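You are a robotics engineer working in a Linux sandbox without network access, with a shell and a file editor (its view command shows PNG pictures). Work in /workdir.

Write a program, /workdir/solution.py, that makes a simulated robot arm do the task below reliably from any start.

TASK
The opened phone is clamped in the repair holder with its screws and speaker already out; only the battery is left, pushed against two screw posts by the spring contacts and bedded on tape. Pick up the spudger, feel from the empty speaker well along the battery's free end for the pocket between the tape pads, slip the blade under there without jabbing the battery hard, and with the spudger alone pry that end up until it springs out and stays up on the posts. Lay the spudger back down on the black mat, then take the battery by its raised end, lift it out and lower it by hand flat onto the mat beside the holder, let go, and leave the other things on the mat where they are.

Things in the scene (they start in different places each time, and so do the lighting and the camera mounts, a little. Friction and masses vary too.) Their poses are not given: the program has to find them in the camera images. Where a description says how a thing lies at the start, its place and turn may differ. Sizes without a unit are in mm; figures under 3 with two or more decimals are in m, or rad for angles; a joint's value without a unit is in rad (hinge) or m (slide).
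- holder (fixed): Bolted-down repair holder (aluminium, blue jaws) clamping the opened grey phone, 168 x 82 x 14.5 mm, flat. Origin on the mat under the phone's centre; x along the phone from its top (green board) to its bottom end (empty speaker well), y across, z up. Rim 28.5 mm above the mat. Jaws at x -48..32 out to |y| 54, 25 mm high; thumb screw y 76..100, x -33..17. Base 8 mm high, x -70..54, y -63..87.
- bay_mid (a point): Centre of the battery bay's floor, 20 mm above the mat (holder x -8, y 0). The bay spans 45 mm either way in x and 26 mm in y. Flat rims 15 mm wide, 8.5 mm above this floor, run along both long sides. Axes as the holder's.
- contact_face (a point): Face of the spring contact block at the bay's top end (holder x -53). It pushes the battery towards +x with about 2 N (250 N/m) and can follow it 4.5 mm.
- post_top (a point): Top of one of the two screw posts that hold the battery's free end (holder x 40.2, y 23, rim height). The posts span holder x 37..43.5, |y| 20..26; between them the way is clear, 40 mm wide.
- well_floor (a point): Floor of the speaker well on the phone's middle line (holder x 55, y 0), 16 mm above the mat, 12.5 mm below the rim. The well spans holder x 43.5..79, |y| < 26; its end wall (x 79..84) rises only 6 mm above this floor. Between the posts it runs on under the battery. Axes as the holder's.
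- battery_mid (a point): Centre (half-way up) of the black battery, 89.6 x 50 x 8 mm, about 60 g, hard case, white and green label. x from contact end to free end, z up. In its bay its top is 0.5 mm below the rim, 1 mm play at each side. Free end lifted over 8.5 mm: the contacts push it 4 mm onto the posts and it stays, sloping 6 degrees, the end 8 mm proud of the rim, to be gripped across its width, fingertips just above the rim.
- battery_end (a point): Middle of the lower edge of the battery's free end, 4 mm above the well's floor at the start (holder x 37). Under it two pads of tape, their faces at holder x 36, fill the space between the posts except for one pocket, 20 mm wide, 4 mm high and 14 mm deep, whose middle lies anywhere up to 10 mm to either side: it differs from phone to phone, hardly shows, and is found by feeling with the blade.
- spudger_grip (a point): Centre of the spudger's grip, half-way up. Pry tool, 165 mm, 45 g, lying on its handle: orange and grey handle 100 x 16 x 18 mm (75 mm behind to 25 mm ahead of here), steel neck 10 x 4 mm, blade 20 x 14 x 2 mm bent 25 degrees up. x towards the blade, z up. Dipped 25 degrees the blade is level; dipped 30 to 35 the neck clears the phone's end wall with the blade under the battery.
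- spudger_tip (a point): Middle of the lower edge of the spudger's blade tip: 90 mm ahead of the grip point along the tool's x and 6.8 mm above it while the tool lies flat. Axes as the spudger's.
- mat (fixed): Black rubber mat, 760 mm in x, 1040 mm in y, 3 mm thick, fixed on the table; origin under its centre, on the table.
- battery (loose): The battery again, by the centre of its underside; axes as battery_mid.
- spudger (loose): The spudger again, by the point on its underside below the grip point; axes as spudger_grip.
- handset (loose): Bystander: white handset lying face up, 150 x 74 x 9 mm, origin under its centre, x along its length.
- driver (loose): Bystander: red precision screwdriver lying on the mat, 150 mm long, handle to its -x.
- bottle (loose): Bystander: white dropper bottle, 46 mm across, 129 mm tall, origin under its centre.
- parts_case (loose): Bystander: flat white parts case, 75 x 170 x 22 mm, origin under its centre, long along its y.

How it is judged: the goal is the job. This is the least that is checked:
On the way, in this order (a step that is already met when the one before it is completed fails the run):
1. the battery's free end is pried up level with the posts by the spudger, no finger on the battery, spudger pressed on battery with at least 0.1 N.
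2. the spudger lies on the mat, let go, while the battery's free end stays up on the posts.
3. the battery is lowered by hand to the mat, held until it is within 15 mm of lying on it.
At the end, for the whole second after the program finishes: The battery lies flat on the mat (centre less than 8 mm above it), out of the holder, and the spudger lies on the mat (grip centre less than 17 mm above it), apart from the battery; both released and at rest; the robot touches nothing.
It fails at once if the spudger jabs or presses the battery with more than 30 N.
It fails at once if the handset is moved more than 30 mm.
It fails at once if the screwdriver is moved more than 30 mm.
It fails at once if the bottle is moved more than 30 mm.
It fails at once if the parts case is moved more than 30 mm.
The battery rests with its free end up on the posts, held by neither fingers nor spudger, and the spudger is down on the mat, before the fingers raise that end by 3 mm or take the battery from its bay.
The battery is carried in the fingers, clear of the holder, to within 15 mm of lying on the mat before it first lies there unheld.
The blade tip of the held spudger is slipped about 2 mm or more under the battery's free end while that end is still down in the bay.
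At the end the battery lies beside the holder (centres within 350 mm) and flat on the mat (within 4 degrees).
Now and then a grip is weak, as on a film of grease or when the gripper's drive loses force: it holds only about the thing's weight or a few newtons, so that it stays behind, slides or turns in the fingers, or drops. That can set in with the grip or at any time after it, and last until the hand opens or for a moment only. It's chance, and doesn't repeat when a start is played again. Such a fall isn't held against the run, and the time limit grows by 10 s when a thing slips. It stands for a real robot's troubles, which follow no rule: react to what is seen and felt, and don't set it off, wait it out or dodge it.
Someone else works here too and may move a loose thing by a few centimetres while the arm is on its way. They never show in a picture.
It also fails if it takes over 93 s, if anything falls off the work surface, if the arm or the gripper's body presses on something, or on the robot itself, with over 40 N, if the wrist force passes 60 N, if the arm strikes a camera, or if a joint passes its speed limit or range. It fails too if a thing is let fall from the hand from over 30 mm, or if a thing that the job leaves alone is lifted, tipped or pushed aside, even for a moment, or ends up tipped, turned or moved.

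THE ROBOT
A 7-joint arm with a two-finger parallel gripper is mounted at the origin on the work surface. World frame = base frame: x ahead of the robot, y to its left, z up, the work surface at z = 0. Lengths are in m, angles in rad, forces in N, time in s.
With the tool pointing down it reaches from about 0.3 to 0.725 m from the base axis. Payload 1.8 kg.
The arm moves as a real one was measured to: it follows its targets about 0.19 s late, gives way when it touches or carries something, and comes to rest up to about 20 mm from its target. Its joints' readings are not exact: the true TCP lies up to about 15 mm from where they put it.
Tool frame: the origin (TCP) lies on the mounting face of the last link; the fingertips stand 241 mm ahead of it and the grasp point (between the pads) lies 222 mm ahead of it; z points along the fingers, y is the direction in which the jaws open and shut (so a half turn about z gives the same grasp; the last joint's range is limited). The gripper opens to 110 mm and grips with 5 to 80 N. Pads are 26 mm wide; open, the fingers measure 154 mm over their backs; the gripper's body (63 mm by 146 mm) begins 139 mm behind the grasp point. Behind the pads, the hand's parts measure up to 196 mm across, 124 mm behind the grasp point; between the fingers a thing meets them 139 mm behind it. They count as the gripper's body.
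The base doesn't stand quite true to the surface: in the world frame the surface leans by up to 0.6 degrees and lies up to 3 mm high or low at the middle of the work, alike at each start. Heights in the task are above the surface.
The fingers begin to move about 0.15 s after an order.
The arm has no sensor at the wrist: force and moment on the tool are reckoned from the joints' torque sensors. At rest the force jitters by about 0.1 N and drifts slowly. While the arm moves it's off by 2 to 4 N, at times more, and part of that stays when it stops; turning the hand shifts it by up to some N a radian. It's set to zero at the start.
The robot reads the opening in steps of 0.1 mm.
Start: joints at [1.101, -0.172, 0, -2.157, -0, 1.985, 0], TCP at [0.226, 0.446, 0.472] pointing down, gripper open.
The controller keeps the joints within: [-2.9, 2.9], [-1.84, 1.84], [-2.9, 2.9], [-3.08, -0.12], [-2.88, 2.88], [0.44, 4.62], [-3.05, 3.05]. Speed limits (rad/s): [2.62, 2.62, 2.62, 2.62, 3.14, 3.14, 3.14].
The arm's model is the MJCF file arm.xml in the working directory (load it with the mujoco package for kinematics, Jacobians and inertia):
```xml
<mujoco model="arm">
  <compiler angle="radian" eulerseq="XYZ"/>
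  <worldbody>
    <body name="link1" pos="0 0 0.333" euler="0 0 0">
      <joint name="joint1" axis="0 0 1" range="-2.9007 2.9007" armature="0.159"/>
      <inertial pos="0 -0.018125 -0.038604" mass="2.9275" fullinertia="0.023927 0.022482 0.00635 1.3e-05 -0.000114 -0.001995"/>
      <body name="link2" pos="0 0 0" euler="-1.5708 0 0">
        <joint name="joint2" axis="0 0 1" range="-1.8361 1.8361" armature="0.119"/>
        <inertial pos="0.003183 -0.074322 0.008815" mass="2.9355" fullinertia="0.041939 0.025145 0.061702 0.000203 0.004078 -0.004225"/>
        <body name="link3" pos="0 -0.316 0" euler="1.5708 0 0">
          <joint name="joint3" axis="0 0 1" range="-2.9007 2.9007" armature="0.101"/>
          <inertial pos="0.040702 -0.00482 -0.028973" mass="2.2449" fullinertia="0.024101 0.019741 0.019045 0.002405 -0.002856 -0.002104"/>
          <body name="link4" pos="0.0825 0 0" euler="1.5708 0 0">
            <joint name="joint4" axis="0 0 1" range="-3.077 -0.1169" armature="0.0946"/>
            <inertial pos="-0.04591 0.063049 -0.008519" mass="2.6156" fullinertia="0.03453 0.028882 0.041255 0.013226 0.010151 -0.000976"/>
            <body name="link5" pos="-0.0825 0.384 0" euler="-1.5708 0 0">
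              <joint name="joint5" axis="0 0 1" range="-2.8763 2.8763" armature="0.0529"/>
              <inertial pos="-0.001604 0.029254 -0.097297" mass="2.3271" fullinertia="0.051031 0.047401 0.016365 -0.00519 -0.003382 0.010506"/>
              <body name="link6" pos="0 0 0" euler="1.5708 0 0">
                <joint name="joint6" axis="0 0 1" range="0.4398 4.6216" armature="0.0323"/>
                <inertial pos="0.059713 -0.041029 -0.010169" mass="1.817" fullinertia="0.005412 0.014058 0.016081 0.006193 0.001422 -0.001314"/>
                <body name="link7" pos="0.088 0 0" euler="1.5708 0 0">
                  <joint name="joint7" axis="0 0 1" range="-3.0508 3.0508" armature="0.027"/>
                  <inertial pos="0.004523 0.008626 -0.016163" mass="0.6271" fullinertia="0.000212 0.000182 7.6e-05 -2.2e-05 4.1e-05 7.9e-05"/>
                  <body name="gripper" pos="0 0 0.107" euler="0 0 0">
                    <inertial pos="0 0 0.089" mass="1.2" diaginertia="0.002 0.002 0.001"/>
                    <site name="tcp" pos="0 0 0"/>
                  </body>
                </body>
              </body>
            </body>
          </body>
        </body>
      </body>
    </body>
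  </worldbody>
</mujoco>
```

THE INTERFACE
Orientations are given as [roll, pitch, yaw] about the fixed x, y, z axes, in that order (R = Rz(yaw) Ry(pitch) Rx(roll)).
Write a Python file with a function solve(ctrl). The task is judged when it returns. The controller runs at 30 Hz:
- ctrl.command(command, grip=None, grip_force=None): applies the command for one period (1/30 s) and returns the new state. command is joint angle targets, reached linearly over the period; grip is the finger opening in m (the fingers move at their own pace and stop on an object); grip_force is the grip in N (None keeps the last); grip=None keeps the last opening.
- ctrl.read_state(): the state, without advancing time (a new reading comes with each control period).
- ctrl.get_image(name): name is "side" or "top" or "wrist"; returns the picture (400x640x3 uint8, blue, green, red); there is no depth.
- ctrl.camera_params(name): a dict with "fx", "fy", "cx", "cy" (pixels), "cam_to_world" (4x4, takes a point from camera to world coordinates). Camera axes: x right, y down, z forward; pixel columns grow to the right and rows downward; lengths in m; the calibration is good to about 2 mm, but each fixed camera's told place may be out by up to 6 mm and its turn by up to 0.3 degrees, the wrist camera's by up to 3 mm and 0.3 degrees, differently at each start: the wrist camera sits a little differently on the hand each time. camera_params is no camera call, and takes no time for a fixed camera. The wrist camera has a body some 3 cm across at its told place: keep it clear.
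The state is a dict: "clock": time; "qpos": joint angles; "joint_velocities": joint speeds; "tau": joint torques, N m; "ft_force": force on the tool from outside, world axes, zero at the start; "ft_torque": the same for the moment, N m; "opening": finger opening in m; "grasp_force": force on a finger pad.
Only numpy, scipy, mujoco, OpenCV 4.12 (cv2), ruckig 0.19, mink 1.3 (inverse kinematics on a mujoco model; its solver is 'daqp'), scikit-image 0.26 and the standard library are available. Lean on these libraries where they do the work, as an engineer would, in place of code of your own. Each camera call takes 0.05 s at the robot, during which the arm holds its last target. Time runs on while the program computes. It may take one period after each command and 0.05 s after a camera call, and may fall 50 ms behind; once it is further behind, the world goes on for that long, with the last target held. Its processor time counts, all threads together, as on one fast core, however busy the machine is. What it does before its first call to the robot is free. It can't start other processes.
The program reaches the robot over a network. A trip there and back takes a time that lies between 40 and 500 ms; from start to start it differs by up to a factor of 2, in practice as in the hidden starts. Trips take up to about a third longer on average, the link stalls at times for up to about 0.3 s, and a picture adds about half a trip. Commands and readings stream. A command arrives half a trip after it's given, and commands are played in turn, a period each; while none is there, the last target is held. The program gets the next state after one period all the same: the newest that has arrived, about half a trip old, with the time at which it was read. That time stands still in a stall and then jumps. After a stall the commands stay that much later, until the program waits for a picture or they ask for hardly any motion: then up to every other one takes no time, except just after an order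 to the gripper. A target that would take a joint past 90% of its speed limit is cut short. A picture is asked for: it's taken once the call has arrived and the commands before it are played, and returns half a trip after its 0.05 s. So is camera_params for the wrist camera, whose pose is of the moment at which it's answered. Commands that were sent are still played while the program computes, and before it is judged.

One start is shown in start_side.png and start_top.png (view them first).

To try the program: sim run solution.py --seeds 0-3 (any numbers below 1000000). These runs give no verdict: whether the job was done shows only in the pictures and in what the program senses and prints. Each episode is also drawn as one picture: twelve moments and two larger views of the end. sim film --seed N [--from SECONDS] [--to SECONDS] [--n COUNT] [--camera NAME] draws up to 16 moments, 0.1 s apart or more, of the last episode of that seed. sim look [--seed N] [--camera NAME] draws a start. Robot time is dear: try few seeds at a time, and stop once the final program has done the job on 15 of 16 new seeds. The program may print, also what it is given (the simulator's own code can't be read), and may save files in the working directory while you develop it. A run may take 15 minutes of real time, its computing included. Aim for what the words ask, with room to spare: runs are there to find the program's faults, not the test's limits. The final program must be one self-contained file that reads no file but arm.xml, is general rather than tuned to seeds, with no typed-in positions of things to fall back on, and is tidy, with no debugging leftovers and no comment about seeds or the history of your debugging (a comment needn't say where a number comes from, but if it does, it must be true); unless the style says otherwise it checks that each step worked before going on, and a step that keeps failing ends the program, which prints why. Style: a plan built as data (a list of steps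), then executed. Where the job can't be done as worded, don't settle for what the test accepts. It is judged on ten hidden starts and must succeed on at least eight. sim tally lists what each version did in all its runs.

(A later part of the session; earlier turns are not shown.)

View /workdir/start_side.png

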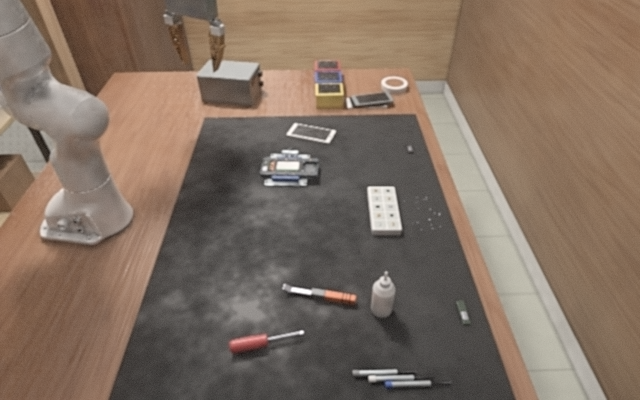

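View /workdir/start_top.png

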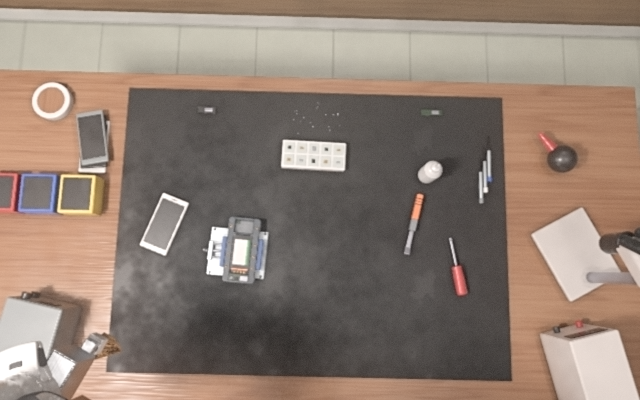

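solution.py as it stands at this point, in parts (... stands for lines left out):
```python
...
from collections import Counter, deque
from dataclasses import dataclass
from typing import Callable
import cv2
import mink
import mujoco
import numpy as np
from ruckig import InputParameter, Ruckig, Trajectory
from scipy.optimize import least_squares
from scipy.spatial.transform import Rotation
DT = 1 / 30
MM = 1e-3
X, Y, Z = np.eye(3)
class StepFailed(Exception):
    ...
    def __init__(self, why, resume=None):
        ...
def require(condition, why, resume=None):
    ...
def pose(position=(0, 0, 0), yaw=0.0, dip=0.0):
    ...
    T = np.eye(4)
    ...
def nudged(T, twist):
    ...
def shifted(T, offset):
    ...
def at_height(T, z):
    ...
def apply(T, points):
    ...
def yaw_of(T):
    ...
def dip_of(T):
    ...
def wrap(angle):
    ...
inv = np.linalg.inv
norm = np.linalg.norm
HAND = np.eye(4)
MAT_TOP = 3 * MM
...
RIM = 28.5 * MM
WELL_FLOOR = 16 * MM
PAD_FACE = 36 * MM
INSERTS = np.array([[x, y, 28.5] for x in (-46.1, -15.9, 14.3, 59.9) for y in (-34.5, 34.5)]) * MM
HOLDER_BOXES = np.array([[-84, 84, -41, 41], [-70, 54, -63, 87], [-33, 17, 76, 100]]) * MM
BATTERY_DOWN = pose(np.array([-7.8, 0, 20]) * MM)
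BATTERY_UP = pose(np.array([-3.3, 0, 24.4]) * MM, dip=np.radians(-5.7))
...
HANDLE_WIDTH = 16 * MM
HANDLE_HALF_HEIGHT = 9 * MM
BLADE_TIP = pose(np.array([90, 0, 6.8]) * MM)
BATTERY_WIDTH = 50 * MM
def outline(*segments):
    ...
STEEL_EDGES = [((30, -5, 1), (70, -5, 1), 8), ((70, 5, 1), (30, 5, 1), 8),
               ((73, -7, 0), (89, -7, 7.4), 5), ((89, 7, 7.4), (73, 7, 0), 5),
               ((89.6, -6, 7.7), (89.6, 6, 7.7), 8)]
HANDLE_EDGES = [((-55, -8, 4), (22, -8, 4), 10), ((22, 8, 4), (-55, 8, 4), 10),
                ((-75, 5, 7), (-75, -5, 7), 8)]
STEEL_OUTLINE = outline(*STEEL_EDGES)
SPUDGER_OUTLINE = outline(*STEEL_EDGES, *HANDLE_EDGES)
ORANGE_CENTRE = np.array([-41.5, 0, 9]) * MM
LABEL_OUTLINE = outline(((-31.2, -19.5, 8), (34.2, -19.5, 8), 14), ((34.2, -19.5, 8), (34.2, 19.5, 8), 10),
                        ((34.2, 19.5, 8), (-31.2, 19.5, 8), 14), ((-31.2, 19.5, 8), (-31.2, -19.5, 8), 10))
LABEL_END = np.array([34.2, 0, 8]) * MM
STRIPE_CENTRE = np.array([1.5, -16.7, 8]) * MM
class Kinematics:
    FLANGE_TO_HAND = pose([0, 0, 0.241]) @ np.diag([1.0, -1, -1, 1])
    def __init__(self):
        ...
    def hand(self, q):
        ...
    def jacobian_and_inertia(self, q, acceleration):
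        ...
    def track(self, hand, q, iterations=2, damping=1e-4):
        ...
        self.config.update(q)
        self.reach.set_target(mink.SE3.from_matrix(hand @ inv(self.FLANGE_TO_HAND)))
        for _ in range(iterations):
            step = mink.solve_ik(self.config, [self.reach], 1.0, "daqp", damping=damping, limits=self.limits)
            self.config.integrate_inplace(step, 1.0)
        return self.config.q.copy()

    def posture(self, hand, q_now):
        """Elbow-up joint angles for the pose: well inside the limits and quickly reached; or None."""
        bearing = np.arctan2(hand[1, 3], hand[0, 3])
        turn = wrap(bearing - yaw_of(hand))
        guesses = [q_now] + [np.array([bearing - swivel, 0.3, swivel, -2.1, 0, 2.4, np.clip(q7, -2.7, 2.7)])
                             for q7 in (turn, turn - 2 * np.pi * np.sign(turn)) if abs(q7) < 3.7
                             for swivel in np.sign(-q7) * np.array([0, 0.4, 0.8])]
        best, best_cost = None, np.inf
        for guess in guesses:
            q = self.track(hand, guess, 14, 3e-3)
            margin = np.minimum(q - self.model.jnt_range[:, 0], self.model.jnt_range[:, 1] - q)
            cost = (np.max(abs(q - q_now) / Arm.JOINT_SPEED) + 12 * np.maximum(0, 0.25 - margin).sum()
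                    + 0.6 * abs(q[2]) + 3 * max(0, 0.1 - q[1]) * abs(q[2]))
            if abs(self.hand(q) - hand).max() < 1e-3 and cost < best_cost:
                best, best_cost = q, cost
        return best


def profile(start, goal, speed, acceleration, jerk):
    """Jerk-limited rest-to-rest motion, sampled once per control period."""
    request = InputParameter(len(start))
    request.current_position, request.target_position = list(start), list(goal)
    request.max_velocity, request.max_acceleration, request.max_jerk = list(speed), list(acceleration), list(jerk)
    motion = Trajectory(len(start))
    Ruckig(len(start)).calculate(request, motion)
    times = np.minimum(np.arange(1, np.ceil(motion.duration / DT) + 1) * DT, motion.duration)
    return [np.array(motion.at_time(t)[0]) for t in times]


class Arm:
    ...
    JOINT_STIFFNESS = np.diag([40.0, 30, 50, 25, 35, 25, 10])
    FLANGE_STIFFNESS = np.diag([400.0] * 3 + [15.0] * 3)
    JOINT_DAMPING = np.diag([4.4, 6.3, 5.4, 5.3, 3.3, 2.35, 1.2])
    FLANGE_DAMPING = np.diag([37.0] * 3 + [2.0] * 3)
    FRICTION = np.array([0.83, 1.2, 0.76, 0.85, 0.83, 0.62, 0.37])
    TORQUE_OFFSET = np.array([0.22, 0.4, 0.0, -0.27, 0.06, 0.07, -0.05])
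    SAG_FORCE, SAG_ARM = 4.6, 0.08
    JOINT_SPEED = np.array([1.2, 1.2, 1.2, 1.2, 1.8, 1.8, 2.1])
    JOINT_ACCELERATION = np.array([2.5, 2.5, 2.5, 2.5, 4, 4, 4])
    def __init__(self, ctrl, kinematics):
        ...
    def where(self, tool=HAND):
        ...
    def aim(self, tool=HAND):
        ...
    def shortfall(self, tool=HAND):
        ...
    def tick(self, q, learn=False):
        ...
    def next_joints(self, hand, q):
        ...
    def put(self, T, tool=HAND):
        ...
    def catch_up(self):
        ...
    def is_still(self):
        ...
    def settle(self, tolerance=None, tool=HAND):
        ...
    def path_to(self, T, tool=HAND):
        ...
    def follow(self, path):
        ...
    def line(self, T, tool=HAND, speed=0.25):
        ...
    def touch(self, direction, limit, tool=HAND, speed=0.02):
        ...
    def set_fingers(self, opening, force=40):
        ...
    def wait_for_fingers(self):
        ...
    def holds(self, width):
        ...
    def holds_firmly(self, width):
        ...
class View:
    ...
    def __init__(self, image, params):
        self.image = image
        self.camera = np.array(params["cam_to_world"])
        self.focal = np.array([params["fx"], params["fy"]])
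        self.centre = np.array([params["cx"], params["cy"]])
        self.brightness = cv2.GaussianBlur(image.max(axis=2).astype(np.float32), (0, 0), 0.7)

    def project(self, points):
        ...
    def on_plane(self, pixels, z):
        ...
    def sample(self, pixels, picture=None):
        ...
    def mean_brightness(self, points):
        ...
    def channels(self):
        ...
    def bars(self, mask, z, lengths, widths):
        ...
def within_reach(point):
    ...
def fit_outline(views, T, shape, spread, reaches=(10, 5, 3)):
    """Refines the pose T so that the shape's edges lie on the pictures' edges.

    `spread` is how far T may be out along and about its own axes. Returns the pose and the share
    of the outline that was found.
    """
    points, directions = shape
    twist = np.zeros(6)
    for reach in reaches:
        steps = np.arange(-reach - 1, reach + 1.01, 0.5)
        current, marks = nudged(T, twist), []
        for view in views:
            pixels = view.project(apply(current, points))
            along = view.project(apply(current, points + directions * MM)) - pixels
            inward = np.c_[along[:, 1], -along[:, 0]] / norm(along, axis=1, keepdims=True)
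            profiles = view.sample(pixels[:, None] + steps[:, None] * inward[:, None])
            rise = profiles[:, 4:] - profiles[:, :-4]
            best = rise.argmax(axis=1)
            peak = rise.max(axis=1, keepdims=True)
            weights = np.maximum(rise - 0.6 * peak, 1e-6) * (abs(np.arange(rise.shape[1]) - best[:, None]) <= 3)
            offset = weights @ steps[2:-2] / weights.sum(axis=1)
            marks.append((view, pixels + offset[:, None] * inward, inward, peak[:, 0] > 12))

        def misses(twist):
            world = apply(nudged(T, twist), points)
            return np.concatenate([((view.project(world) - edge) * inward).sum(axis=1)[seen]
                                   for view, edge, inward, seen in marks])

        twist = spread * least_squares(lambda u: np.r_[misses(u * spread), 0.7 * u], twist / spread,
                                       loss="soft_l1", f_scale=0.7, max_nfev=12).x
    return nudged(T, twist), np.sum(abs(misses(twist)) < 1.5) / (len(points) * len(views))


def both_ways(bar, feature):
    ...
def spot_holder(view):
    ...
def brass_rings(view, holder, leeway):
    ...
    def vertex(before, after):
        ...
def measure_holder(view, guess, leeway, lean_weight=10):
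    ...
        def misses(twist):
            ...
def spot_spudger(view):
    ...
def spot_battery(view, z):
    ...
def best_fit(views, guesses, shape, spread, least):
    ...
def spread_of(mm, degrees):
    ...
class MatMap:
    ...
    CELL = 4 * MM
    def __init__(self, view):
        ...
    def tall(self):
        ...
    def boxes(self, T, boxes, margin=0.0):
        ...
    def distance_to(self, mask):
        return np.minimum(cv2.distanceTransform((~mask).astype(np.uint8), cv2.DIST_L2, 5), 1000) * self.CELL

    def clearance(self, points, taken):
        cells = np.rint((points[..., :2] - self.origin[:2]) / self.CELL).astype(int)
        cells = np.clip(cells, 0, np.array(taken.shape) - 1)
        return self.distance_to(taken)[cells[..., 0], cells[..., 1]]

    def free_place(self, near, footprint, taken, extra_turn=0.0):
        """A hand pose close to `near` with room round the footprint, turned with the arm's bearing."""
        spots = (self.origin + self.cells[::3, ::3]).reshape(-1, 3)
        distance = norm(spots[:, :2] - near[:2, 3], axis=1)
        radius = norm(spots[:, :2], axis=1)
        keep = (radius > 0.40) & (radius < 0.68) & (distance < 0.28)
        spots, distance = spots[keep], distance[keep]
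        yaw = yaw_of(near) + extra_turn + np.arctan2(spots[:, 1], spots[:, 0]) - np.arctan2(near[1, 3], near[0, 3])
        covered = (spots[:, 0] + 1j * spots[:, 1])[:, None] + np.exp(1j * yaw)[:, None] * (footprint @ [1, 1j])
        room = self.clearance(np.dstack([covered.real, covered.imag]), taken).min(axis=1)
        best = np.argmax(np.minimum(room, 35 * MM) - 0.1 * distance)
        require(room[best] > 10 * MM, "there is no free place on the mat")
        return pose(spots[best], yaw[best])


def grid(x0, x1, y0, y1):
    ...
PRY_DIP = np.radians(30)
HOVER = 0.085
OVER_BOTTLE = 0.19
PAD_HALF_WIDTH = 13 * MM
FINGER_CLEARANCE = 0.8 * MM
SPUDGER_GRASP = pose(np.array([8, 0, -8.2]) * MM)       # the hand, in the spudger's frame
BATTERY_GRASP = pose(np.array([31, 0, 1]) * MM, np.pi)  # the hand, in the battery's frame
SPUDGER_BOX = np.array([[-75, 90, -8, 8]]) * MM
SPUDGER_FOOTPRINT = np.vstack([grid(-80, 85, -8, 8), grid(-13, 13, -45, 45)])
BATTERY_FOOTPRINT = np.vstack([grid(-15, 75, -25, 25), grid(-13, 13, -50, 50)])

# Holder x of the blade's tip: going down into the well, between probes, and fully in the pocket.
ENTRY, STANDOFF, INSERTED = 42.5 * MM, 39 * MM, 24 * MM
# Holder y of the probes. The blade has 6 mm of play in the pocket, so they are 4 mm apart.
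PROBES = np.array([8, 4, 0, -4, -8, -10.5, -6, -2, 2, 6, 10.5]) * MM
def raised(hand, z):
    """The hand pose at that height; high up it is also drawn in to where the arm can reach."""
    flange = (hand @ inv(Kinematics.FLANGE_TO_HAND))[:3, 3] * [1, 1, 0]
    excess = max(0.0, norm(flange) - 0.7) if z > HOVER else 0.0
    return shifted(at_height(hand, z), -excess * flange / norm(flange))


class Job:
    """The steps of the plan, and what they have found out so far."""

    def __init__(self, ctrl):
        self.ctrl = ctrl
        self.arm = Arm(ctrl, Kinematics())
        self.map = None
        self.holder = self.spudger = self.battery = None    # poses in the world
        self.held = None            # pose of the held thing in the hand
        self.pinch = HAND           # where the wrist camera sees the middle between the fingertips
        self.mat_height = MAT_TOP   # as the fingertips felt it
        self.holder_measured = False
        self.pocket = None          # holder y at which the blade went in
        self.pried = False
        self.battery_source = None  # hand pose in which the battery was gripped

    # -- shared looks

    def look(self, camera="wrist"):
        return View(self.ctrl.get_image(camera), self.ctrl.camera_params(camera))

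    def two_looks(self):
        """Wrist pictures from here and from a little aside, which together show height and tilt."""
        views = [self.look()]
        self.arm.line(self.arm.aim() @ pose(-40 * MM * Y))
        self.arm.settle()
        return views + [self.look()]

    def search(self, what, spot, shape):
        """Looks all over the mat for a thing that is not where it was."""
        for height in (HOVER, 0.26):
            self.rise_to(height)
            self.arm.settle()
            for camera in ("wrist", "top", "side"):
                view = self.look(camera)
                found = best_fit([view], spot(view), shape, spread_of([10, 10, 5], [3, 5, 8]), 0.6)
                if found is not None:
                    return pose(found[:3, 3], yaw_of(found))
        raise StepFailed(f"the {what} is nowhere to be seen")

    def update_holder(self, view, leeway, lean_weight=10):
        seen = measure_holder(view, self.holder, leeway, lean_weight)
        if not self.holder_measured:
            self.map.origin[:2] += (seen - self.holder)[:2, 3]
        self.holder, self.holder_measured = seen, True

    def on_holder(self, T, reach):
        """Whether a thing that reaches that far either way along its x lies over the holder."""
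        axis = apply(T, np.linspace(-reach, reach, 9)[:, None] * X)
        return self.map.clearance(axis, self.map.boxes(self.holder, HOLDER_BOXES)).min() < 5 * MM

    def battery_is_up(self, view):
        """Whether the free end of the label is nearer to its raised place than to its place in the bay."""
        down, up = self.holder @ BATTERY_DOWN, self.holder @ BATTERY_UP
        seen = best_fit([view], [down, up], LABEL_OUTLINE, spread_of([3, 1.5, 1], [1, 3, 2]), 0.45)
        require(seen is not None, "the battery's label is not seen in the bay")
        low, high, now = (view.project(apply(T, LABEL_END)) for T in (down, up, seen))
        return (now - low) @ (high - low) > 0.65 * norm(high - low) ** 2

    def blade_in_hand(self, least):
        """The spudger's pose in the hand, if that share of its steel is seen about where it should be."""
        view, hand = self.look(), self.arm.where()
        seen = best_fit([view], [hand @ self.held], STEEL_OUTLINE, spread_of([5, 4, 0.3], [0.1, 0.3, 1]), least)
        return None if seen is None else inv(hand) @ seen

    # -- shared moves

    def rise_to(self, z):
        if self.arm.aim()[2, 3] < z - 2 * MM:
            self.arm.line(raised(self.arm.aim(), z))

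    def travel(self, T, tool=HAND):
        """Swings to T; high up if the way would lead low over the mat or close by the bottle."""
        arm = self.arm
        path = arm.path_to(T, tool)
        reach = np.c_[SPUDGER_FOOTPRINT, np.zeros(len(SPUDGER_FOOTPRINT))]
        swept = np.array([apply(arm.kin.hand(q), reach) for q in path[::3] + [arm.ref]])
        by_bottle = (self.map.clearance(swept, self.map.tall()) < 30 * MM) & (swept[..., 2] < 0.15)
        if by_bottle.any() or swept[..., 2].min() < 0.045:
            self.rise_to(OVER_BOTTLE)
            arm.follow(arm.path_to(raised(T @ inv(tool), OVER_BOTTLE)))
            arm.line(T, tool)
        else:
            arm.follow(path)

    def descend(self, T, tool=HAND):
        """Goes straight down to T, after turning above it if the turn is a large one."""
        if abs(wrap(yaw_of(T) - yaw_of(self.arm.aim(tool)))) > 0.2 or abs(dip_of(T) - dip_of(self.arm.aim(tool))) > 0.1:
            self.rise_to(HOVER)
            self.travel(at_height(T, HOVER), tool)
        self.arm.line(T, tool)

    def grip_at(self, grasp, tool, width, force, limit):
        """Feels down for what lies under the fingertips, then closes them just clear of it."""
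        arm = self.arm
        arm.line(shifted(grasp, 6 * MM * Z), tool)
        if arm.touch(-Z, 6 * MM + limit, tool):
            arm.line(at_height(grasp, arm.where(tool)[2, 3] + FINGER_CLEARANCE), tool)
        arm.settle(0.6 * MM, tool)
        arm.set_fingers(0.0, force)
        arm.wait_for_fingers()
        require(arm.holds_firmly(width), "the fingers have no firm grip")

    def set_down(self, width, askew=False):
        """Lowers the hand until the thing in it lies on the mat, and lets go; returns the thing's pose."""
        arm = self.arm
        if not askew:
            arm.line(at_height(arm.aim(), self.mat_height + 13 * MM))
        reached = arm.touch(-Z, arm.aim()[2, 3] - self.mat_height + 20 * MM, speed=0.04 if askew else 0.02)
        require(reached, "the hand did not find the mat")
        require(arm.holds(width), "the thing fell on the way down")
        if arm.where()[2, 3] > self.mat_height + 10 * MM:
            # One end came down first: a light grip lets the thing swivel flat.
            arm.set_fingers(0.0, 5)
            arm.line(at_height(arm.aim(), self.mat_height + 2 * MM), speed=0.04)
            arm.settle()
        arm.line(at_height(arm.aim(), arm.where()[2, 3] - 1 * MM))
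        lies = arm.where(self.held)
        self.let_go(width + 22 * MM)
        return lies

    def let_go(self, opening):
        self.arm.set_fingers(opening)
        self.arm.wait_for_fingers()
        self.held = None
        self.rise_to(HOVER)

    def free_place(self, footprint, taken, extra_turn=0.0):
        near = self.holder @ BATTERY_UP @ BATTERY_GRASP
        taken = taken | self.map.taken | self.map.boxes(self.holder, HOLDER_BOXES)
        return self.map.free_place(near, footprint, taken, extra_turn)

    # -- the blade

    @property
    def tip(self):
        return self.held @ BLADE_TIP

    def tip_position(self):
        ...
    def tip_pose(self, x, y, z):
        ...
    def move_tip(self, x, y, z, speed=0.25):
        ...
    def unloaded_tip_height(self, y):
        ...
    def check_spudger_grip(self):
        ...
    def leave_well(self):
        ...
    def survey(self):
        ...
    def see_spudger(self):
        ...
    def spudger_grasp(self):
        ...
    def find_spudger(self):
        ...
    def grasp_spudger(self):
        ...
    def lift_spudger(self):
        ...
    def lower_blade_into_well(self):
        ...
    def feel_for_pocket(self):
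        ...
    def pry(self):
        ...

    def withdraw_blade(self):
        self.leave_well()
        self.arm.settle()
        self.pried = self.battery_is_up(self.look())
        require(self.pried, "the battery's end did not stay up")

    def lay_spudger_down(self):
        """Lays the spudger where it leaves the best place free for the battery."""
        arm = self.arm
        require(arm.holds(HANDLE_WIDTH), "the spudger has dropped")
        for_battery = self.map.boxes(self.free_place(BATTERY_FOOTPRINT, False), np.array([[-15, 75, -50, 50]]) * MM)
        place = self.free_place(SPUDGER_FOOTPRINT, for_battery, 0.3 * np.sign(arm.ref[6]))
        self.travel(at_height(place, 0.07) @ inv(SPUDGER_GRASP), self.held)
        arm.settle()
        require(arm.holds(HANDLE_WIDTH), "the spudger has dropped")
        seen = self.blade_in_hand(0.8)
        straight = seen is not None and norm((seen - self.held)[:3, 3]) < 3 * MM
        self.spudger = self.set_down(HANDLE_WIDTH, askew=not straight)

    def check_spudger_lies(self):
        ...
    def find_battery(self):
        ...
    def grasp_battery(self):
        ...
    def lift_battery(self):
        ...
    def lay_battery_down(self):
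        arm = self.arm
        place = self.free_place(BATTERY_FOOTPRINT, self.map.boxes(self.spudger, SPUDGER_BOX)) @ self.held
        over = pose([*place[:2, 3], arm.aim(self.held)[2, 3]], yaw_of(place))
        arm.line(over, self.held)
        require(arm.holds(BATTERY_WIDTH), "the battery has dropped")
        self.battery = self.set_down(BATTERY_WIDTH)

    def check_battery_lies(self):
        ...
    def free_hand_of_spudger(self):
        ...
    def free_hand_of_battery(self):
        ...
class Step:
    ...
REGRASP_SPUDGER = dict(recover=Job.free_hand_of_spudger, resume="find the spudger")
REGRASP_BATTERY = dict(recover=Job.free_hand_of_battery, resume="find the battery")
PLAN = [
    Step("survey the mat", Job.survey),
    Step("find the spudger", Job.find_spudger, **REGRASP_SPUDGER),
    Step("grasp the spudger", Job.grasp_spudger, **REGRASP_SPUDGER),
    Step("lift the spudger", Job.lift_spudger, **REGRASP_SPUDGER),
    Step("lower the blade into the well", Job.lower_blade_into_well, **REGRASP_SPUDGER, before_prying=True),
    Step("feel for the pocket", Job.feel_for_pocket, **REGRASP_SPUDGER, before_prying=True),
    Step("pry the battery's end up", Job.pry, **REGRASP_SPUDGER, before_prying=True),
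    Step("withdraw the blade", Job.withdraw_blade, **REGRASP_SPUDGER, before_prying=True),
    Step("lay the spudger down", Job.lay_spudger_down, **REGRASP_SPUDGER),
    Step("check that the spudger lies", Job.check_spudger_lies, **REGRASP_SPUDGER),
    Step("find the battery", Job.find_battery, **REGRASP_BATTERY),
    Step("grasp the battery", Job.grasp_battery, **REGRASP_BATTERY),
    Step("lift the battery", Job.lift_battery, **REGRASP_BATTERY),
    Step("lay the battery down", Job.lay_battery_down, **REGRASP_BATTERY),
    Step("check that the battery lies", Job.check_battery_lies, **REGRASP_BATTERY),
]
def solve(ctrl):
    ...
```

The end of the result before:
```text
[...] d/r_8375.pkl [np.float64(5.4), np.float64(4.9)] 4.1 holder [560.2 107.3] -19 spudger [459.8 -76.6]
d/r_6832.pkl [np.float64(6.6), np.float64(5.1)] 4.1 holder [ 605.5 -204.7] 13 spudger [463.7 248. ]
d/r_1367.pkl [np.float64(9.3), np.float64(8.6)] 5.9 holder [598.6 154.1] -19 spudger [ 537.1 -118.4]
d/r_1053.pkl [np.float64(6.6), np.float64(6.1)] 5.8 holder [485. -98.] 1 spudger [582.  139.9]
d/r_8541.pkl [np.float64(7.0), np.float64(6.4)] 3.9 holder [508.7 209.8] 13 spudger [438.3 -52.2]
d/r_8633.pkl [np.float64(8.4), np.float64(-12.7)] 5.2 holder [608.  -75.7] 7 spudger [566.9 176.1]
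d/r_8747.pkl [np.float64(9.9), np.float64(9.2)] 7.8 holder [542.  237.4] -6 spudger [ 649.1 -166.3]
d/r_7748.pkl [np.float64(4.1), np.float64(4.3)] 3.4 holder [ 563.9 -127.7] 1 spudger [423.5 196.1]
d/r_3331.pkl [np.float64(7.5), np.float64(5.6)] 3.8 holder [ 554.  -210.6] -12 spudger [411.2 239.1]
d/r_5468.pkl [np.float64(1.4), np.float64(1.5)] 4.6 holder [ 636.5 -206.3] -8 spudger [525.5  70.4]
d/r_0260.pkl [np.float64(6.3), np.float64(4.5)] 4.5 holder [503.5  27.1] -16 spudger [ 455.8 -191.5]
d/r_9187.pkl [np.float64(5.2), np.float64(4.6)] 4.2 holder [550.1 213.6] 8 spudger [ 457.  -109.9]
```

```bash
cd /workdir; cat > v9.py <<'E'
from solution import *
import pickle
O=[]
for r in('5233','8633'):
    L,I=pickle.load(open(f'd/r_{r}.pkl','rb'));i=I[2];v=View(i['image'],i['params']);im=cv2.resize(i['image'],None,fx=4,fy=4,interpolation=cv2.INTER_CUBIC)
    for g,c in zip(spot_spudger(v)+[i['spudger']],[(0,0,255),(0,255,0),(255,0,0),(255,0,255),(0,255,255)]):
        T,s=fit_outline([v],g,SPUDGER_OUTLINE,spread_of([10,10,8],[.3,.3,6]));print(g[:3,3]*1e3,T[:3,3]*1e3,s)
        for p in v.project(apply(T,SPUDGER_OUTLINE[0])):cv2.circle(im,tuple(int(x*4+2) for x in p),2,c,-1)
    O.append(im[400:1400,1150:1650])
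cv2.imwrite('m.png',np.hstack(O))
E
python v9.py
```

View /workdir/m.png

```text
[ 613.67985543 -144.20831314   12.        ] [ 614.40013376 -141.11995901   19.23164093] 0.9838709677419355
[590.50561856 -88.99558648  12.        ] [596.14376347 -90.84557166  11.57411446] 0.0967741935483871
[ 619.3421641  -135.94745536   12.        ] [ 6.16500239e+02 -1.41445766e+02 -1.95694257e-02] 1.0
[ 679.58123239 -231.84318122   12.        ] [ 683.47135506 -249.33605857  -14.61838758] 0.25806451612903225
[ 679.58123239 -231.84318122   12.        ] [ 690.64991234 -266.35202581  -21.26532645] 0.3709677419354839
[576.30172843 173.15026184  12.        ] [580.33946766 174.18297049  16.5478993 ] 0.9838709677419355
[626.8352245  252.88755677  12.        ] [621.65154979 250.61830496  10.38877433] 0.04838709677419355
[591.60292198 277.63033334  12.        ] [599.29598072 288.94720549 -16.04591284] 0.20967741935483872
[572.55028825 171.38095934  12.        ] [578.53500688 175.87239231  -3.69719782] 1.0
[581.3072147  172.91706309  17.37939501] [580.33659878 174.1802001   16.59302338] 0.9838709677419355
```

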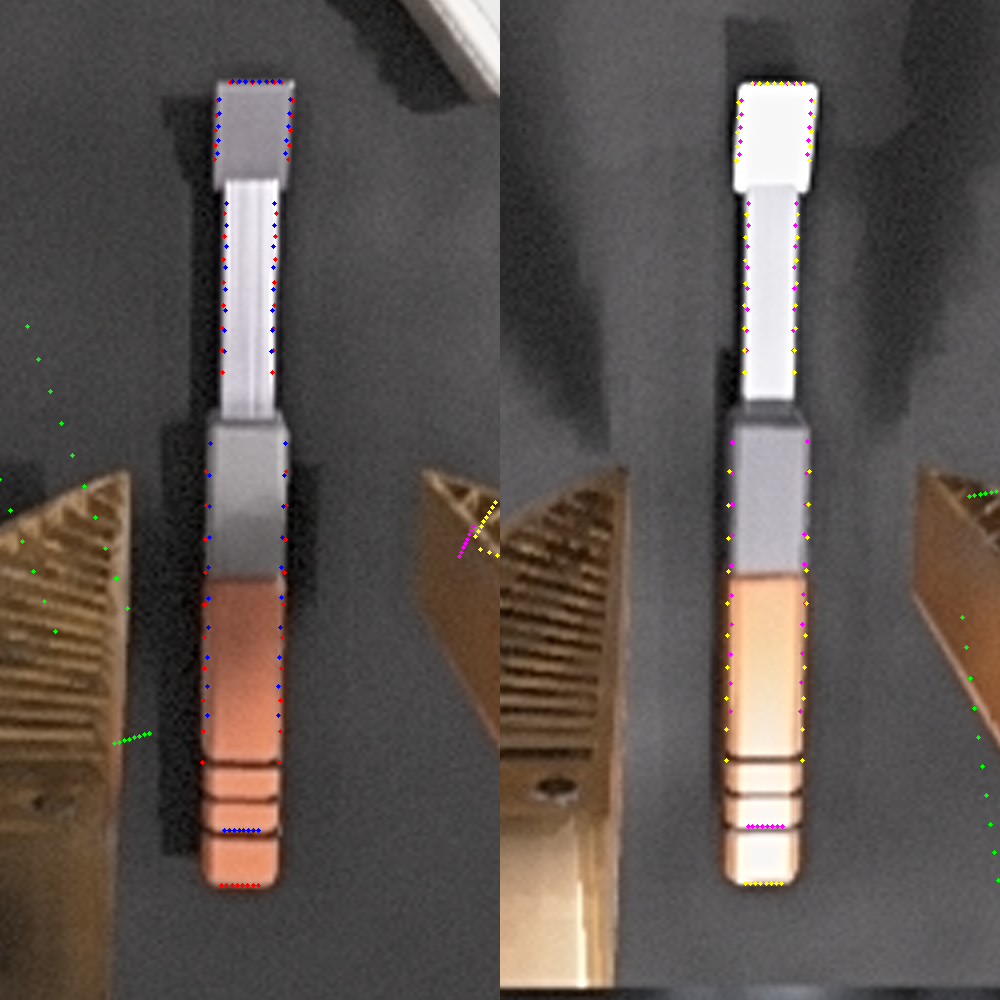

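```bash
cd /workdir; python - <<'E'
exec(open('ed.py').read())
rep('''        self.brightness = cv2.GaussianBlur(image.max(axis=2).astype(np.float32), (0, 0), 0.7)
''','''        # Closing fills the grooves in the spudger's handle, which would pass for its end.
        closed = cv2.morphologyEx(image.max(axis=2), cv2.MORPH_CLOSE, np.ones((3, 3)))
        self.brightness = cv2.GaussianBlur(closed.astype(np.float32), (0, 0), 0.7)
''')
rep("return nudged(T, twist), np.sum(abs(misses(twist)) < 1.5) / (len(points) * len(views))",
    "return nudged(T, twist), np.sum(1 / (1 + (misses(twist) / 1.5) ** 4)) / (len(points) * len(views))")
between("    def posture(self","def profile(",'''    def posture(self, hand, q_now):
        """Elbow-up joint angles for the pose, or None: quickly reached, and with room to go on down.

        The last joint cannot turn the hand right round; the elbow swivels aside to make up the rest.
        """
        bearing = np.arctan2(hand[1, 3], hand[0, 3])
        turn = wrap(bearing - yaw_of(hand))
        guesses = [q_now] + [np.array([bearing - swivel, 0.35, swivel, -2.1, 0, 2.4, np.clip(q7, -2.7, 2.7)])
                             for q7 in (turn, turn - 2 * np.pi * np.sign(turn)) if abs(q7) < 3.6
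                             for swivel in -np.sign(q7) * np.array([0, 0.5, 1.0, 1.4] if abs(q7) > 2.5 else [0])]
        lower = at_height(hand, max(hand[2, 3] - 0.08, 0.005))
        best, best_cost = None, np.inf
        for guess in guesses:
            q = self.track(hand, guess, 12, 3e-3)
            q_lower = self.track(lower, q, 5, 1e-3)
            both = np.array([q, q_lower])
            margin = np.minimum(both - self.model.jnt_range[:, 0], self.model.jnt_range[:, 1] - both).min(axis=0)
            cost = (np.max(abs(q - q_now) / Arm.JOINT_SPEED) + 15 * np.maximum(0, 0.25 - margin).sum()
                    + 0.8 * abs(q[2]) + 3 * abs(q_lower - q).max())
            if abs(self.hand(q) - hand).max() < 1e-3 and abs(self.hand(q_lower) - lower).max() < 3e-3 and cost < best_cost:
                best, best_cost = q, cost
        return best


''')
rep('''    def free_place(self, near, footprint, taken, extra_turn=0.0):
        """A hand pose close to `near` with room round the footprint, turned with the arm's bearing."""''','''    def free_place(self, near, turn, footprint, taken):
        """A hand pose close to `near` with room round the footprint, at that turn from its bearing."""''')
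rep("distance = norm(spots[:, :2] - near[:2, 3], axis=1)","distance = norm(spots[:, :2] - near[:2], axis=1)")
rep("yaw = yaw_of(near) + extra_turn + np.arctan2(spots[:, 1], spots[:, 0]) - np.arctan2(near[1, 3], near[0, 3])","yaw = np.arctan2(spots[:, 1], spots[:, 0]) - turn")
between("    def free_place(self, footprint","    # -- the blade",'''    def free_place(self, near, footprint, taken=False):
        """A free place near that point, the hand turned as now but well short of the last joint's limit."""
        hand, q7 = self.arm.aim(), self.arm.ref[6]
        turn = q7 + wrap(np.arctan2(hand[1, 3], hand[0, 3]) - yaw_of(hand) - q7)
        taken = taken | self.map.taken | self.map.boxes(self.holder, HOLDER_BOXES)
        return self.map.free_place(near, np.clip(turn, -2.6, 2.6), footprint, taken)

''')
between("    def lay_spudger_down(self):","        self.travel(at_height(place, 0.07)",'''    def lay_spudger_down(self):
        """Lays the spudger down close by, but leaves the best place free for the battery."""
        arm = self.arm
        require(arm.holds(HANDLE_WIDTH), "the spudger has dropped")
        for_battery = self.free_place(apply(self.holder @ BATTERY_UP, BATTERY_GRASP[:3, 3]), BATTERY_FOOTPRINT)
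        reserved = self.pried and self.map.boxes(for_battery, BATTERY_BOX)
        place = self.free_place(arm.aim()[:3, 3], SPUDGER_FOOTPRINT, reserved)
''')
rep("SPUDGER_FOOTPRINT = ","BATTERY_BOX = np.array([[-15, 75, -50, 50]]) * MM\nSPUDGER_FOOTPRINT = ")
rep("place = self.free_place(BATTERY_FOOTPRINT, self.map.boxes(self.spudger, SPUDGER_BOX)) @ self.held","taken = self.map.boxes(self.spudger, SPUDGER_BOX)\n        place = self.free_place(arm.aim()[:3, 3], BATTERY_FOOTPRINT, taken) @ self.held")
save()
E
python v9.py; cat > kt.py <<'E'
from solution import *
import pickle,sys,time,collections
np.set_printoptions(precision=2,suppress=True,linewidth=160)
class C:
    def read_state(s): return dict(qpos=np.array([1.101,-.172,0,-2.157,0,1.985,0]))
L,I=pickle.load(open('d/r_0260.pkl','rb'));top=View(I[0]['image'],I[0]['params'])
rng=np.random.default_rng(int(sys.argv[1]));fails=collections.Counter();TT=[];kin=None
for n in range(int(sys.argv[2])):
    j=Job(C());a=j.arm;Q=[]
    def tick(q,learn=False): a.ref=q;a.state=dict(qpos=q);Q.append(q)
    a.tick=tick;j.look=lambda c:top;j.survey()
    j.holder=pose([rng.uniform(.43,.68),rng.uniform(-.26,.26),.003],rng.uniform(-.5,.5))
    if n%2: j.holder=pose(j.holder[:3,3],np.clip(np.arctan2(j.holder[1,3],j.holder[0,3])+rng.uniform(-.2,.2),-.5,.5))
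    p=[rng.uniform(.35,.67),rng.uniform(-.28,.28),.012];j.spudger=pose(p,rng.uniform(-3.14,3.14) if n%3 else np.arctan2(p[1],p[0])+np.pi+rng.uniform(-.3,.3));S0=j.spudger
    try:
        st='find';g=j.spudger_grasp();j.travel(at_height(j.spudger@g,HOVER))
        st='grasp';j.spudger=j.spudger@pose(rng.uniform(-.03,.03,3)*[1,1,0],rng.uniform(-.15,.15));g=j.spudger_grasp();j.descend(shifted(j.spudger@g,.024*Z));a.line(shifted(j.spudger@g,-.01*Z));j.held=inv(g);j.rise_to(.075)
        if abs(dip_of(g))>.01: fails['slant']+=1
        st='well';j.travel(j.tip_pose(-.005,0,.07),j.tip);j.holder=j.holder@pose(rng.uniform(-.02,.02,3)*[1,1,0],rng.uniform(-.04,.04));j.move_tip(ENTRY,.008,.04);j.move_tip(ENTRY,.008,.008,.06);j.move_tip(.02,-.01,.012,.03);j.move_tip(.02,-.01,.04,.03);j.move_tip(.052,0,.058);j.pried=True
        st='lay';fb=j.free_place(apply(j.holder@BATTERY_UP,BATTERY_GRASP[:3,3]),BATTERY_FOOTPRINT);pl=j.free_place(a.aim()[:3,3],SPUDGER_FOOTPRINT,j.map.boxes(fb,BATTERY_BOX));j.travel(at_height(pl,.07)@inv(SPUDGER_GRASP),j.held);a.line(at_height(a.aim(),-.005));j.spudger=a.aim(j.held);j.rise_to(HOVER)
        st='bat';j.battery=j.holder@BATTERY_UP;j.travel(pose([*(j.battery@BATTERY_GRASP)[:2,3],HOVER],yaw_of(j.battery)+np.pi));G=j.holder@pose([.028,.005,.03],np.pi+rng.uniform(-.03,.03));j.descend(shifted(G,.022*Z));a.line(shifted(G,-.008*Z));a.line(G);j.held=inv(a.aim())@j.battery
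        st='liftb';a.line(pose([*a.aim(j.held)[:2,3],.045],yaw_of(j.battery)),j.held)
        st='layb';pl=j.free_place(a.aim()[:3,3],BATTERY_FOOTPRINT,j.map.boxes(j.spudger,SPUDGER_BOX))@j.held;a.line(pose([*pl[:2,3],.045],yaw_of(pl)),j.held);a.line(at_height(a.aim(),-.005));j.rise_to(HOVER)
        Q=np.array(Q);TT.append([len(Q)*DT,abs(Q[:,2]).max(),abs(Q[:,0]).max(),Q[:,3].min(),Q[:,5].max(),abs(Q[:,4]).max(),norm((pl-j.holder)[:2,3]),abs(np.diff(Q,2,axis=0)).max()/DT**2])
    except StepFailed as e:
        fails[st]+=1;print(st,e,'H',j.holder[:2,3],round(yaw_of(j.holder),2),'S',S0[:2,3],round(yaw_of(S0),2),a.ref)
print(fails);print(np.percentile(TT,[0,50,95,100],axis=0))
E
for s in 1 2 3 4; do OMP_NUM_THREADS=1 python kt.py $s 100 > k$s.txt & done; wait; cat k?.txt
```

```text
[ 613.67985543 -144.20831314   12.        ] [ 614.42442618 -141.19194663   19.09328636] 0.9857743467651201
[590.50561856 -88.99558648  12.        ] [587.75744093 -88.14765342  -3.69867872] 0.0629569818107549
[ 619.3727961  -135.97024314   12.        ] [ 614.42858933 -141.18644487   19.0892669 ] 0.9857209967583431
[ 615.23832289 -142.89431525   18.94890202] [ 614.42631657 -141.19102395   19.13592455] 0.9859164224016147
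[576.30172843 173.15026184  12.        ] [580.342142   174.2182483   16.43660102] 0.9616621509029237
[626.8352245  252.88755677  12.        ] [588.00201905 226.49758271  10.73687737] 0.3029104589161412
[591.60292198 277.63033334  12.        ] [605.18593707 303.8342235  -33.97725891] 0.17180876530909497
[572.63234706 171.37942816  12.        ] [580.33986472 174.21567058  16.43527702] 0.9619891378718328
[581.3072147  172.91706309  17.37939501] [580.3462621  174.2140449   16.47709133] 0.9615170561116616
well the path leads out of reach H [0.47 0.07] 0.3 S [0.55 0.23] -2.89 [-2.17  0.22  2.12 -2.75 -0.76  3.12 -2.74]
well the path leads out of reach H [0.43 0.09] 0.23 S [ 0.62 -0.12] -1.79 [-2.34  0.27  2.3  -2.79 -1.05  3.08 -2.41]
bat the path leads out of reach H [0.45 0.08] 0.32 S [0.63 0.09] -1.6 [ 1.93  0.17 -1.74 -2.4   0.23  2.35  2.84]
grasp the path leads out of reach H [ 0.43 -0.1 ] 0.5 S [0.43 0.2 ] -2.65 [ 2.07  0.06 -1.66 -2.56  0.11  2.55  2.9 ]
well the path leads out of reach H [ 0.45 -0.02] -0.05 S [ 0.39 -0.16] 0.39 [-2.63  0.26  2.35 -2.78 -1.11  3.07 -2.29]
lay there is no free place on the mat H [ 0.67 -0.17] -0.45 S [ 0.38 -0.16] 3.03 [-0.23  0.57 -0.05 -1.77 -0.22  2.84 -2.76]
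well the path leads out of reach H [0.48 0.01] -0.1 S [0.58 0.03] -0.48 [ 2.34  0.23 -2.1  -2.75  0.74  3.12  2.77]
well the path leads out of reach H [0.48 0.2 ] 0.22 S [0.55 0.18] 2.72 [ 1.95  0.13 -1.5  -2.6   0.4   3.12  2.98]
grasp the path leads out of reach H [0.59 0.23] 0.29 S [0.42 0.15] -2.67 [ 1.54 -0.23 -1.2  -2.65 -0.38  2.54 -2.93]
well the path leads out of reach H [ 0.43 -0.1 ] -0.1 S [0.47 0.2 ] -2.86 [-2.61  0.28  2.18 -2.78 -0.98  3.09 -2.55]
lay the path leads out of reach H [0.52 0.15] 0.32 S [0.36 0.25] -2.71 [ 0.38  0.21 -0.06 -2.35  0.22  3.09  2.92]
well the place is out of reach H [ 0.48 -0.01] -0.16 S [0.65 0.04] 2.51 [ 0.06  0.31  0.   -1.96 -0.    2.27 -2.48]
well the path leads out of reach H [ 0.45 -0.11] -0.24 S [ 0.54 -0.23] -0.25 [ 0.33 -0.19 -0.73 -2.74 -1.01  3.09 -2.31]
well the path leads out of reach H [0.45 0.03] 0.1 S [0.35 0.01] 2.95 [ 0.96 -0.32 -1.06 -2.73 -1.26  2.98 -2.17]
Counter({'well': 9, 'grasp': 2, 'lay': 2, 'bat': 1})
[[18.    0.06  1.1  -2.82  2.17  0.43  0.14  4.  ]
 [21.5   1.02  1.1  -2.48  3.04  0.85  0.17  4.96]
 [24.77  1.87  2.13 -2.18  3.24  1.78  0.18 12.09]
 [26.1   2.01  2.53 -2.16  3.32  1.88  0.19 24.1 ]]
lay there is no free place on the mat H [0.58 0.25] 0.32 S [ 0.41 -0.09] 0.07 [ 0.12  0.44  0.25 -1.99 -0.52  2.92 -2.66]
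layb the path leads out of reach H [ 0.51 -0.11] -0.35 S [0.56 0.25] -2.18 [-1.28 -0.25  1.24 -2.55  0.4   2.34 -2.92]
lay the path leads out of reach H [ 0.47 -0.15] -0.35 S [ 0.41 -0.11] 2.03 [-0.53  0.1   0.16 -2.51 -0.44  3.13 -2.73]
grasp the path leads out of reach H [ 0.56 -0.13] -0.06 S [0.42 0.22] -2.78 [-1.24  0.1   1.76 -2.58 -0.18  2.55 -2.81]
grasp the path leads out of reach H [ 0.44 -0.23] -0.34 S [0.49 0.07] 3.14 [-1.6   0.16  1.74 -2.4  -0.23  2.35 -2.83]
grasp the path leads out of reach H [0.5 0.1] 0.04 S [0.49 0.1 ] -3.08 [-0.95  0.28  1.09 -2.5  -0.47  2.58 -2.57]
lay the path leads out of reach H [0.51 0.19] 0.35 S [0.4 0.1] 2.49 [-0.11  0.23  0.39 -2.34 -0.53  3.07 -2.72]
well the path leads out of reach H [0.46 0.04] -0.04 S [0.65 0.09] -2.85 [ 2.46  0.22 -2.17 -2.76  0.8   3.12  2.69]
well the place is out of reach H [0.48 0.07] 0.27 S [0.44 0.09] 0.72 [ 0.19 -0.14 -0.03 -2.56 -0.01  2.42 -0.49]
well the place is out of reach H [ 0.52 -0.02] -0.04 S [ 0.6  -0.11] -0.24 [ 0.35  0.39 -0.57 -1.92  0.27  2.24  0.03]
well the place is out of reach H [0.46 0.22] 0.32 S [ 0.48 -0.13] -0.14 [-0.26  0.09  0.01 -2.28 -0.    2.37 -0.23]
liftb the path leads out of reach H [ 0.69 -0.27] -0.03 S [ 0.59 -0.15] -2.7 [-0.12  0.91 -0.39 -1.14  0.34  1.99  2.67]
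well the path leads out of reach H [ 0.47 -0.06] 0.03 S [ 0.51 -0.27] 2.74 [ 0.54  0.31 -1.11 -2.19  0.38  2.3   2.73]
well the place is out of reach H [ 0.54 -0.06] -0.13 S [0.65 0.15] -3.13 [-0.44  0.39  0.78 -1.67 -0.29  1.94 -2.69]
well the path leads out of reach H [0.47 0.  ] -0.12 S [0.51 0.15] -1.99 [ 2.25  0.19 -2.12 -2.72  0.8   3.12  2.63]
well the place is out of reach H [ 0.51 -0.1 ] -0.21 S [0.39 0.14] 2.75 [ 0.39 -0.2   0.05 -2.63  0.02  2.43 -2.23]
well the path leads out of reach H [0.43 0.1 ] 0.15 S [0.62 0.02] -2.94 [ 2.62  0.23 -2.18 -2.75  0.94  3.1   2.53]
grasp the path leads out of reach H [ 0.63 -0.12] -0.04 S [0.4  0.26] -2.57 [ 2.48  0.27 -1.9  -2.46  0.36  2.34  2.88]
well the place is out of reach H [ 0.45 -0.24] -0.5 S [0.42 0.03] -2.72 [ 0.05 -0.25 -0.02 -2.67 -0.01  2.43  2.81]
Counter({'well': 10, 'grasp': 4, 'lay': 3, 'layb': 1, 'liftb': 1})
[[17.93  0.11  1.1  -2.89  2.26  0.35  0.14  4.  ]
 [21.23  0.94  1.1  -2.51  3.03  0.86  0.17  4.99]
 [24.57  1.8   2.05 -2.16  3.2   1.82  0.18  9.8 ]
 [26.33  2.31  2.3  -2.16  3.27  1.99  0.18 23.2 ]]
lay the path leads out of reach H [ 0.54 -0.05] -0.14 S [ 0.46 -0.09] -0.12 [-0.16  0.21  0.04 -2.36 -0.27  3.09 -2.87]
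well the place is out of reach H [ 0.5  -0.16] -0.31 S [ 0.61 -0.16] 2.37 [-0.29  0.34  0.01 -1.92 -0.    2.26 -2.78]
bat the path leads out of reach H [0.41 0.11] 0.42 S [ 0.42 -0.25] -0.63 [-0.07 -0.07  0.35 -2.54  0.04  2.47  2.99]
lay there is no free place on the mat H [0.65 0.24] 0.17 S [ 0.59 -0.  ] -0.47 [ 0.37  0.57 -0.04 -1.77 -0.21  2.85 -2.79]
well the place is out of reach H [ 0.43 -0.23] -0.37 S [ 0.47 -0.17] 2.31 [-0.35 -0.05 -0.   -2.46 -0.    2.41 -2.66]
well the path leads out of reach H [0.48 0.12] 0.14 S [0.66 0.22] -2.99 [-2.02  0.1   2.1  -2.64 -0.86  3.09 -2.39]
lay the path leads out of reach H [0.48 0.12] 0.19 S [ 0.51 -0.06] 0.46 [ 0.09  0.1   0.09 -2.52 -0.35  3.14 -2.8 ]
grasp the path leads out of reach H [0.63 0.09] 0.07 S [0.38 0.17] -2.64 [ 1.49 -0.18 -1.14 -2.65 -0.3   2.55 -2.94]
well the path leads out of reach H [ 0.47 -0.19] -0.53 S [ 0.54 -0.22] 2.86 [ 1.38  0.12 -1.69 -2.63  0.45  3.13  2.91]
well the place is out of reach H [ 0.47 -0.17] -0.44 S [ 0.61 -0.08] -2.0 [-0.16  0.27  0.02 -2.02 -0.01  2.29  1.71]
grasp the path leads out of reach H [ 0.48 -0.19] -0.02 S [0.35 0.16] -2.96 [ 1.13 -0.2  -0.82 -2.71 -0.26  2.56 -2.91]
well the path leads out of reach H [0.43 0.19] 0.48 S [0.39 0.14] -3.01 [ 1.23 -0.13 -0.92 -2.71 -0.49  3.14 -2.86]
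well the path leads out of reach H [ 0.47 -0.11] -0.14 S [ 0.57 -0.11] 2.36 [-2.56  0.23  2.12 -2.74 -0.89  3.1  -2.59]
well the path leads out of reach H [0.47 0.24] 0.5 S [0.55 0.21] -3.03 [-1.72  0.33  2.14 -2.51 -0.66  2.79 -2.7 ]
well the path leads out of reach H [0.47 0.02] 0.16 S [0.46 0.19] -2.99 [-0.01  0.06  0.37 -2.33 -0.03  2.38 -2.99]
well the place is out of reach H [0.57 0.04] 0.1 S [ 0.36 -0.1 ] 1.5 [-0.25 -0.62 -0.01 -2.66 -0.01  2.04 -1.77]
lay there is no free place on the mat H [0.6  0.24] 0.24 S [ 0.38 -0.16] 2.44 [ 0.39  0.45 -0.04 -1.96 -0.23  2.93 -2.81]
lay the path leads out of reach H [ 0.5  -0.02] -0.07 S [0.38 0.21] 2.95 [-0.12  0.12  0.04 -2.5  -0.17  3.14 -2.98]
well the path leads out of reach H [ 0.52 -0.06] -0.19 S [0.57 0.25] -2.87 [-2.23  0.06  1.98 -2.62 -0.63  3.11 -2.59]
well the place is out of reach H [0.46 0.14] 0.17 S [0.52 0.04] 2.95 [ 0.09 -0.    0.05 -2.4   0.    2.4  -2.88]
well the path leads out of reach H [0.45 0.15] 0.34 S [ 0.58 -0.27] 2.56 [-2.3   0.19  2.46 -2.75 -0.93  3.11 -2.4 ]
layb the path leads out of reach H [ 0.48 -0.19] -0.18 S [0.52 0.13] -3.02 [ 0.65 -0.3  -1.21 -2.58 -0.46  2.33  2.98]
well the path leads out of reach H [ 0.44 -0.19] -0.36 S [0.64 0.25] -2.7 [ 1.89  0.13 -2.11 -2.66  0.86  3.1   2.44]
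lay the path leads out of reach H [0.55 0.02] -0.0 S [0.47 0.21] -3.03 [-0.09  0.22  0.09 -2.34 -0.29  3.08 -2.86]
well the path leads out of reach H [ 0.48 -0.04] -0.01 S [ 0.63 -0.2 ] -2.9 [-2.51  0.17  2.29 -2.74 -0.66  3.14 -2.73]
Counter({'well': 15, 'lay': 6, 'grasp': 2, 'bat': 1, 'layb': 1})
[[17.87  0.08  1.1  -2.87  2.16  0.5   0.14  4.4 ]
 [21.37  1.01  1.1  -2.5   3.    0.89  0.17  5.06]
 [24.64  2.    2.23 -2.16  3.22  1.81  0.18  7.92]
 [26.7   2.46  2.47 -2.16  3.31  2.01  0.18 23.02]]
lay there is no free place on the mat H [0.6  0.22] 0.07 S [0.44 0.24] -0.05 [ 0.43  0.43 -0.12 -1.98 -0.33  2.91 -2.58]
lay there is no free place on the mat H [0.65 0.22] -0.13 S [0.45 0.17] -2.47 [ 0.19  0.56  0.11 -1.73 -0.65  2.71 -2.2 ]
well the place is out of reach H [ 0.49 -0.09] -0.08 S [ 0.65 -0.06] -0.51 [-0.07  0.42  0.03 -1.8  -0.02  2.22  0.34]
well the path leads out of reach H [0.52 0.11] 0.26 S [0.58 0.02] 3.07 [ 2.39  0.31 -2.13 -2.49  0.71  2.77  2.58]
grasp the path leads out of reach H [ 0.66 -0.14] -0.16 S [0.42 0.23] -2.48 [ 0.53 -0.07 -0.03 -2.45 -0.    2.38  2.98]
layb the path leads out of reach H [ 0.5  -0.18] -0.16 S [0.54 0.11] 0.55 [ 1.51  0.3  -1.94 -2.6   0.33  2.36  2.38]
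grasp the path leads out of reach H [ 0.67 -0.18] -0.24 S [0.41 0.17] -2.69 [ 1.37 -0.13 -0.99 -2.64 -0.2   2.56 -2.91]
well the path leads out of reach H [0.46 0.03] -0.11 S [ 0.37 -0.17] -0.09 [-0.91 -0.26  1.13 -2.72  0.96  3.08  2.57]
layb the path leads out of reach H [ 0.52 -0.08] -0.16 S [0.47 0.25] -2.68 [-1.09  0.53  1.02 -2.03 -0.53  2.15 -2.78]
well the path leads out of reach H [ 0.49 -0.01] 0.07 S [0.48 0.16] -2.96 [-2.3   0.19  2.13 -2.72 -0.88  3.11 -2.55]
well the place is out of reach H [ 0.45 -0.2 ] -0.41 S [ 0.49 -0.12] -0.36 [-0.25  0.11 -0.   -2.25  0.    2.36  0.14]
lay the path leads out of reach H [ 0.52 -0.15] -0.26 S [0.53 0.25] -0.61 [-0.22  0.21 -0.04 -2.36  0.16  3.09  2.99]
well the path leads out of reach H [0.53 0.02] 0.03 S [0.38 0.26] -1.57 [ 0.03 -0.02  0.03 -2.64  0.15  3.14  2.99]
well the path leads out of reach H [ 0.44 -0.1 ] -0.25 S [0.57 0.17] -2.19 [ 2.18  0.17 -2.21 -2.71  0.9   3.1   2.48]
lay there is no free place on the mat H [0.65 0.22] 0.12 S [0.53 0.07] -0.11 [ 0.09  0.56  0.22 -1.79 -0.57  2.81 -2.52]
Counter({'well': 7, 'lay': 4, 'grasp': 2, 'layb': 2})
[[17.93  0.09  1.1  -2.84  2.39  0.45  0.15  4.  ]
 [21.43  0.98  1.1  -2.45  3.02  0.8   0.17  4.93]
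 [25.55  1.92  2.1  -2.16  3.26  1.72  0.18  9.17]
 [27.73  2.13  2.21 -2.16  4.05  2.8   0.18 15.54]]
```

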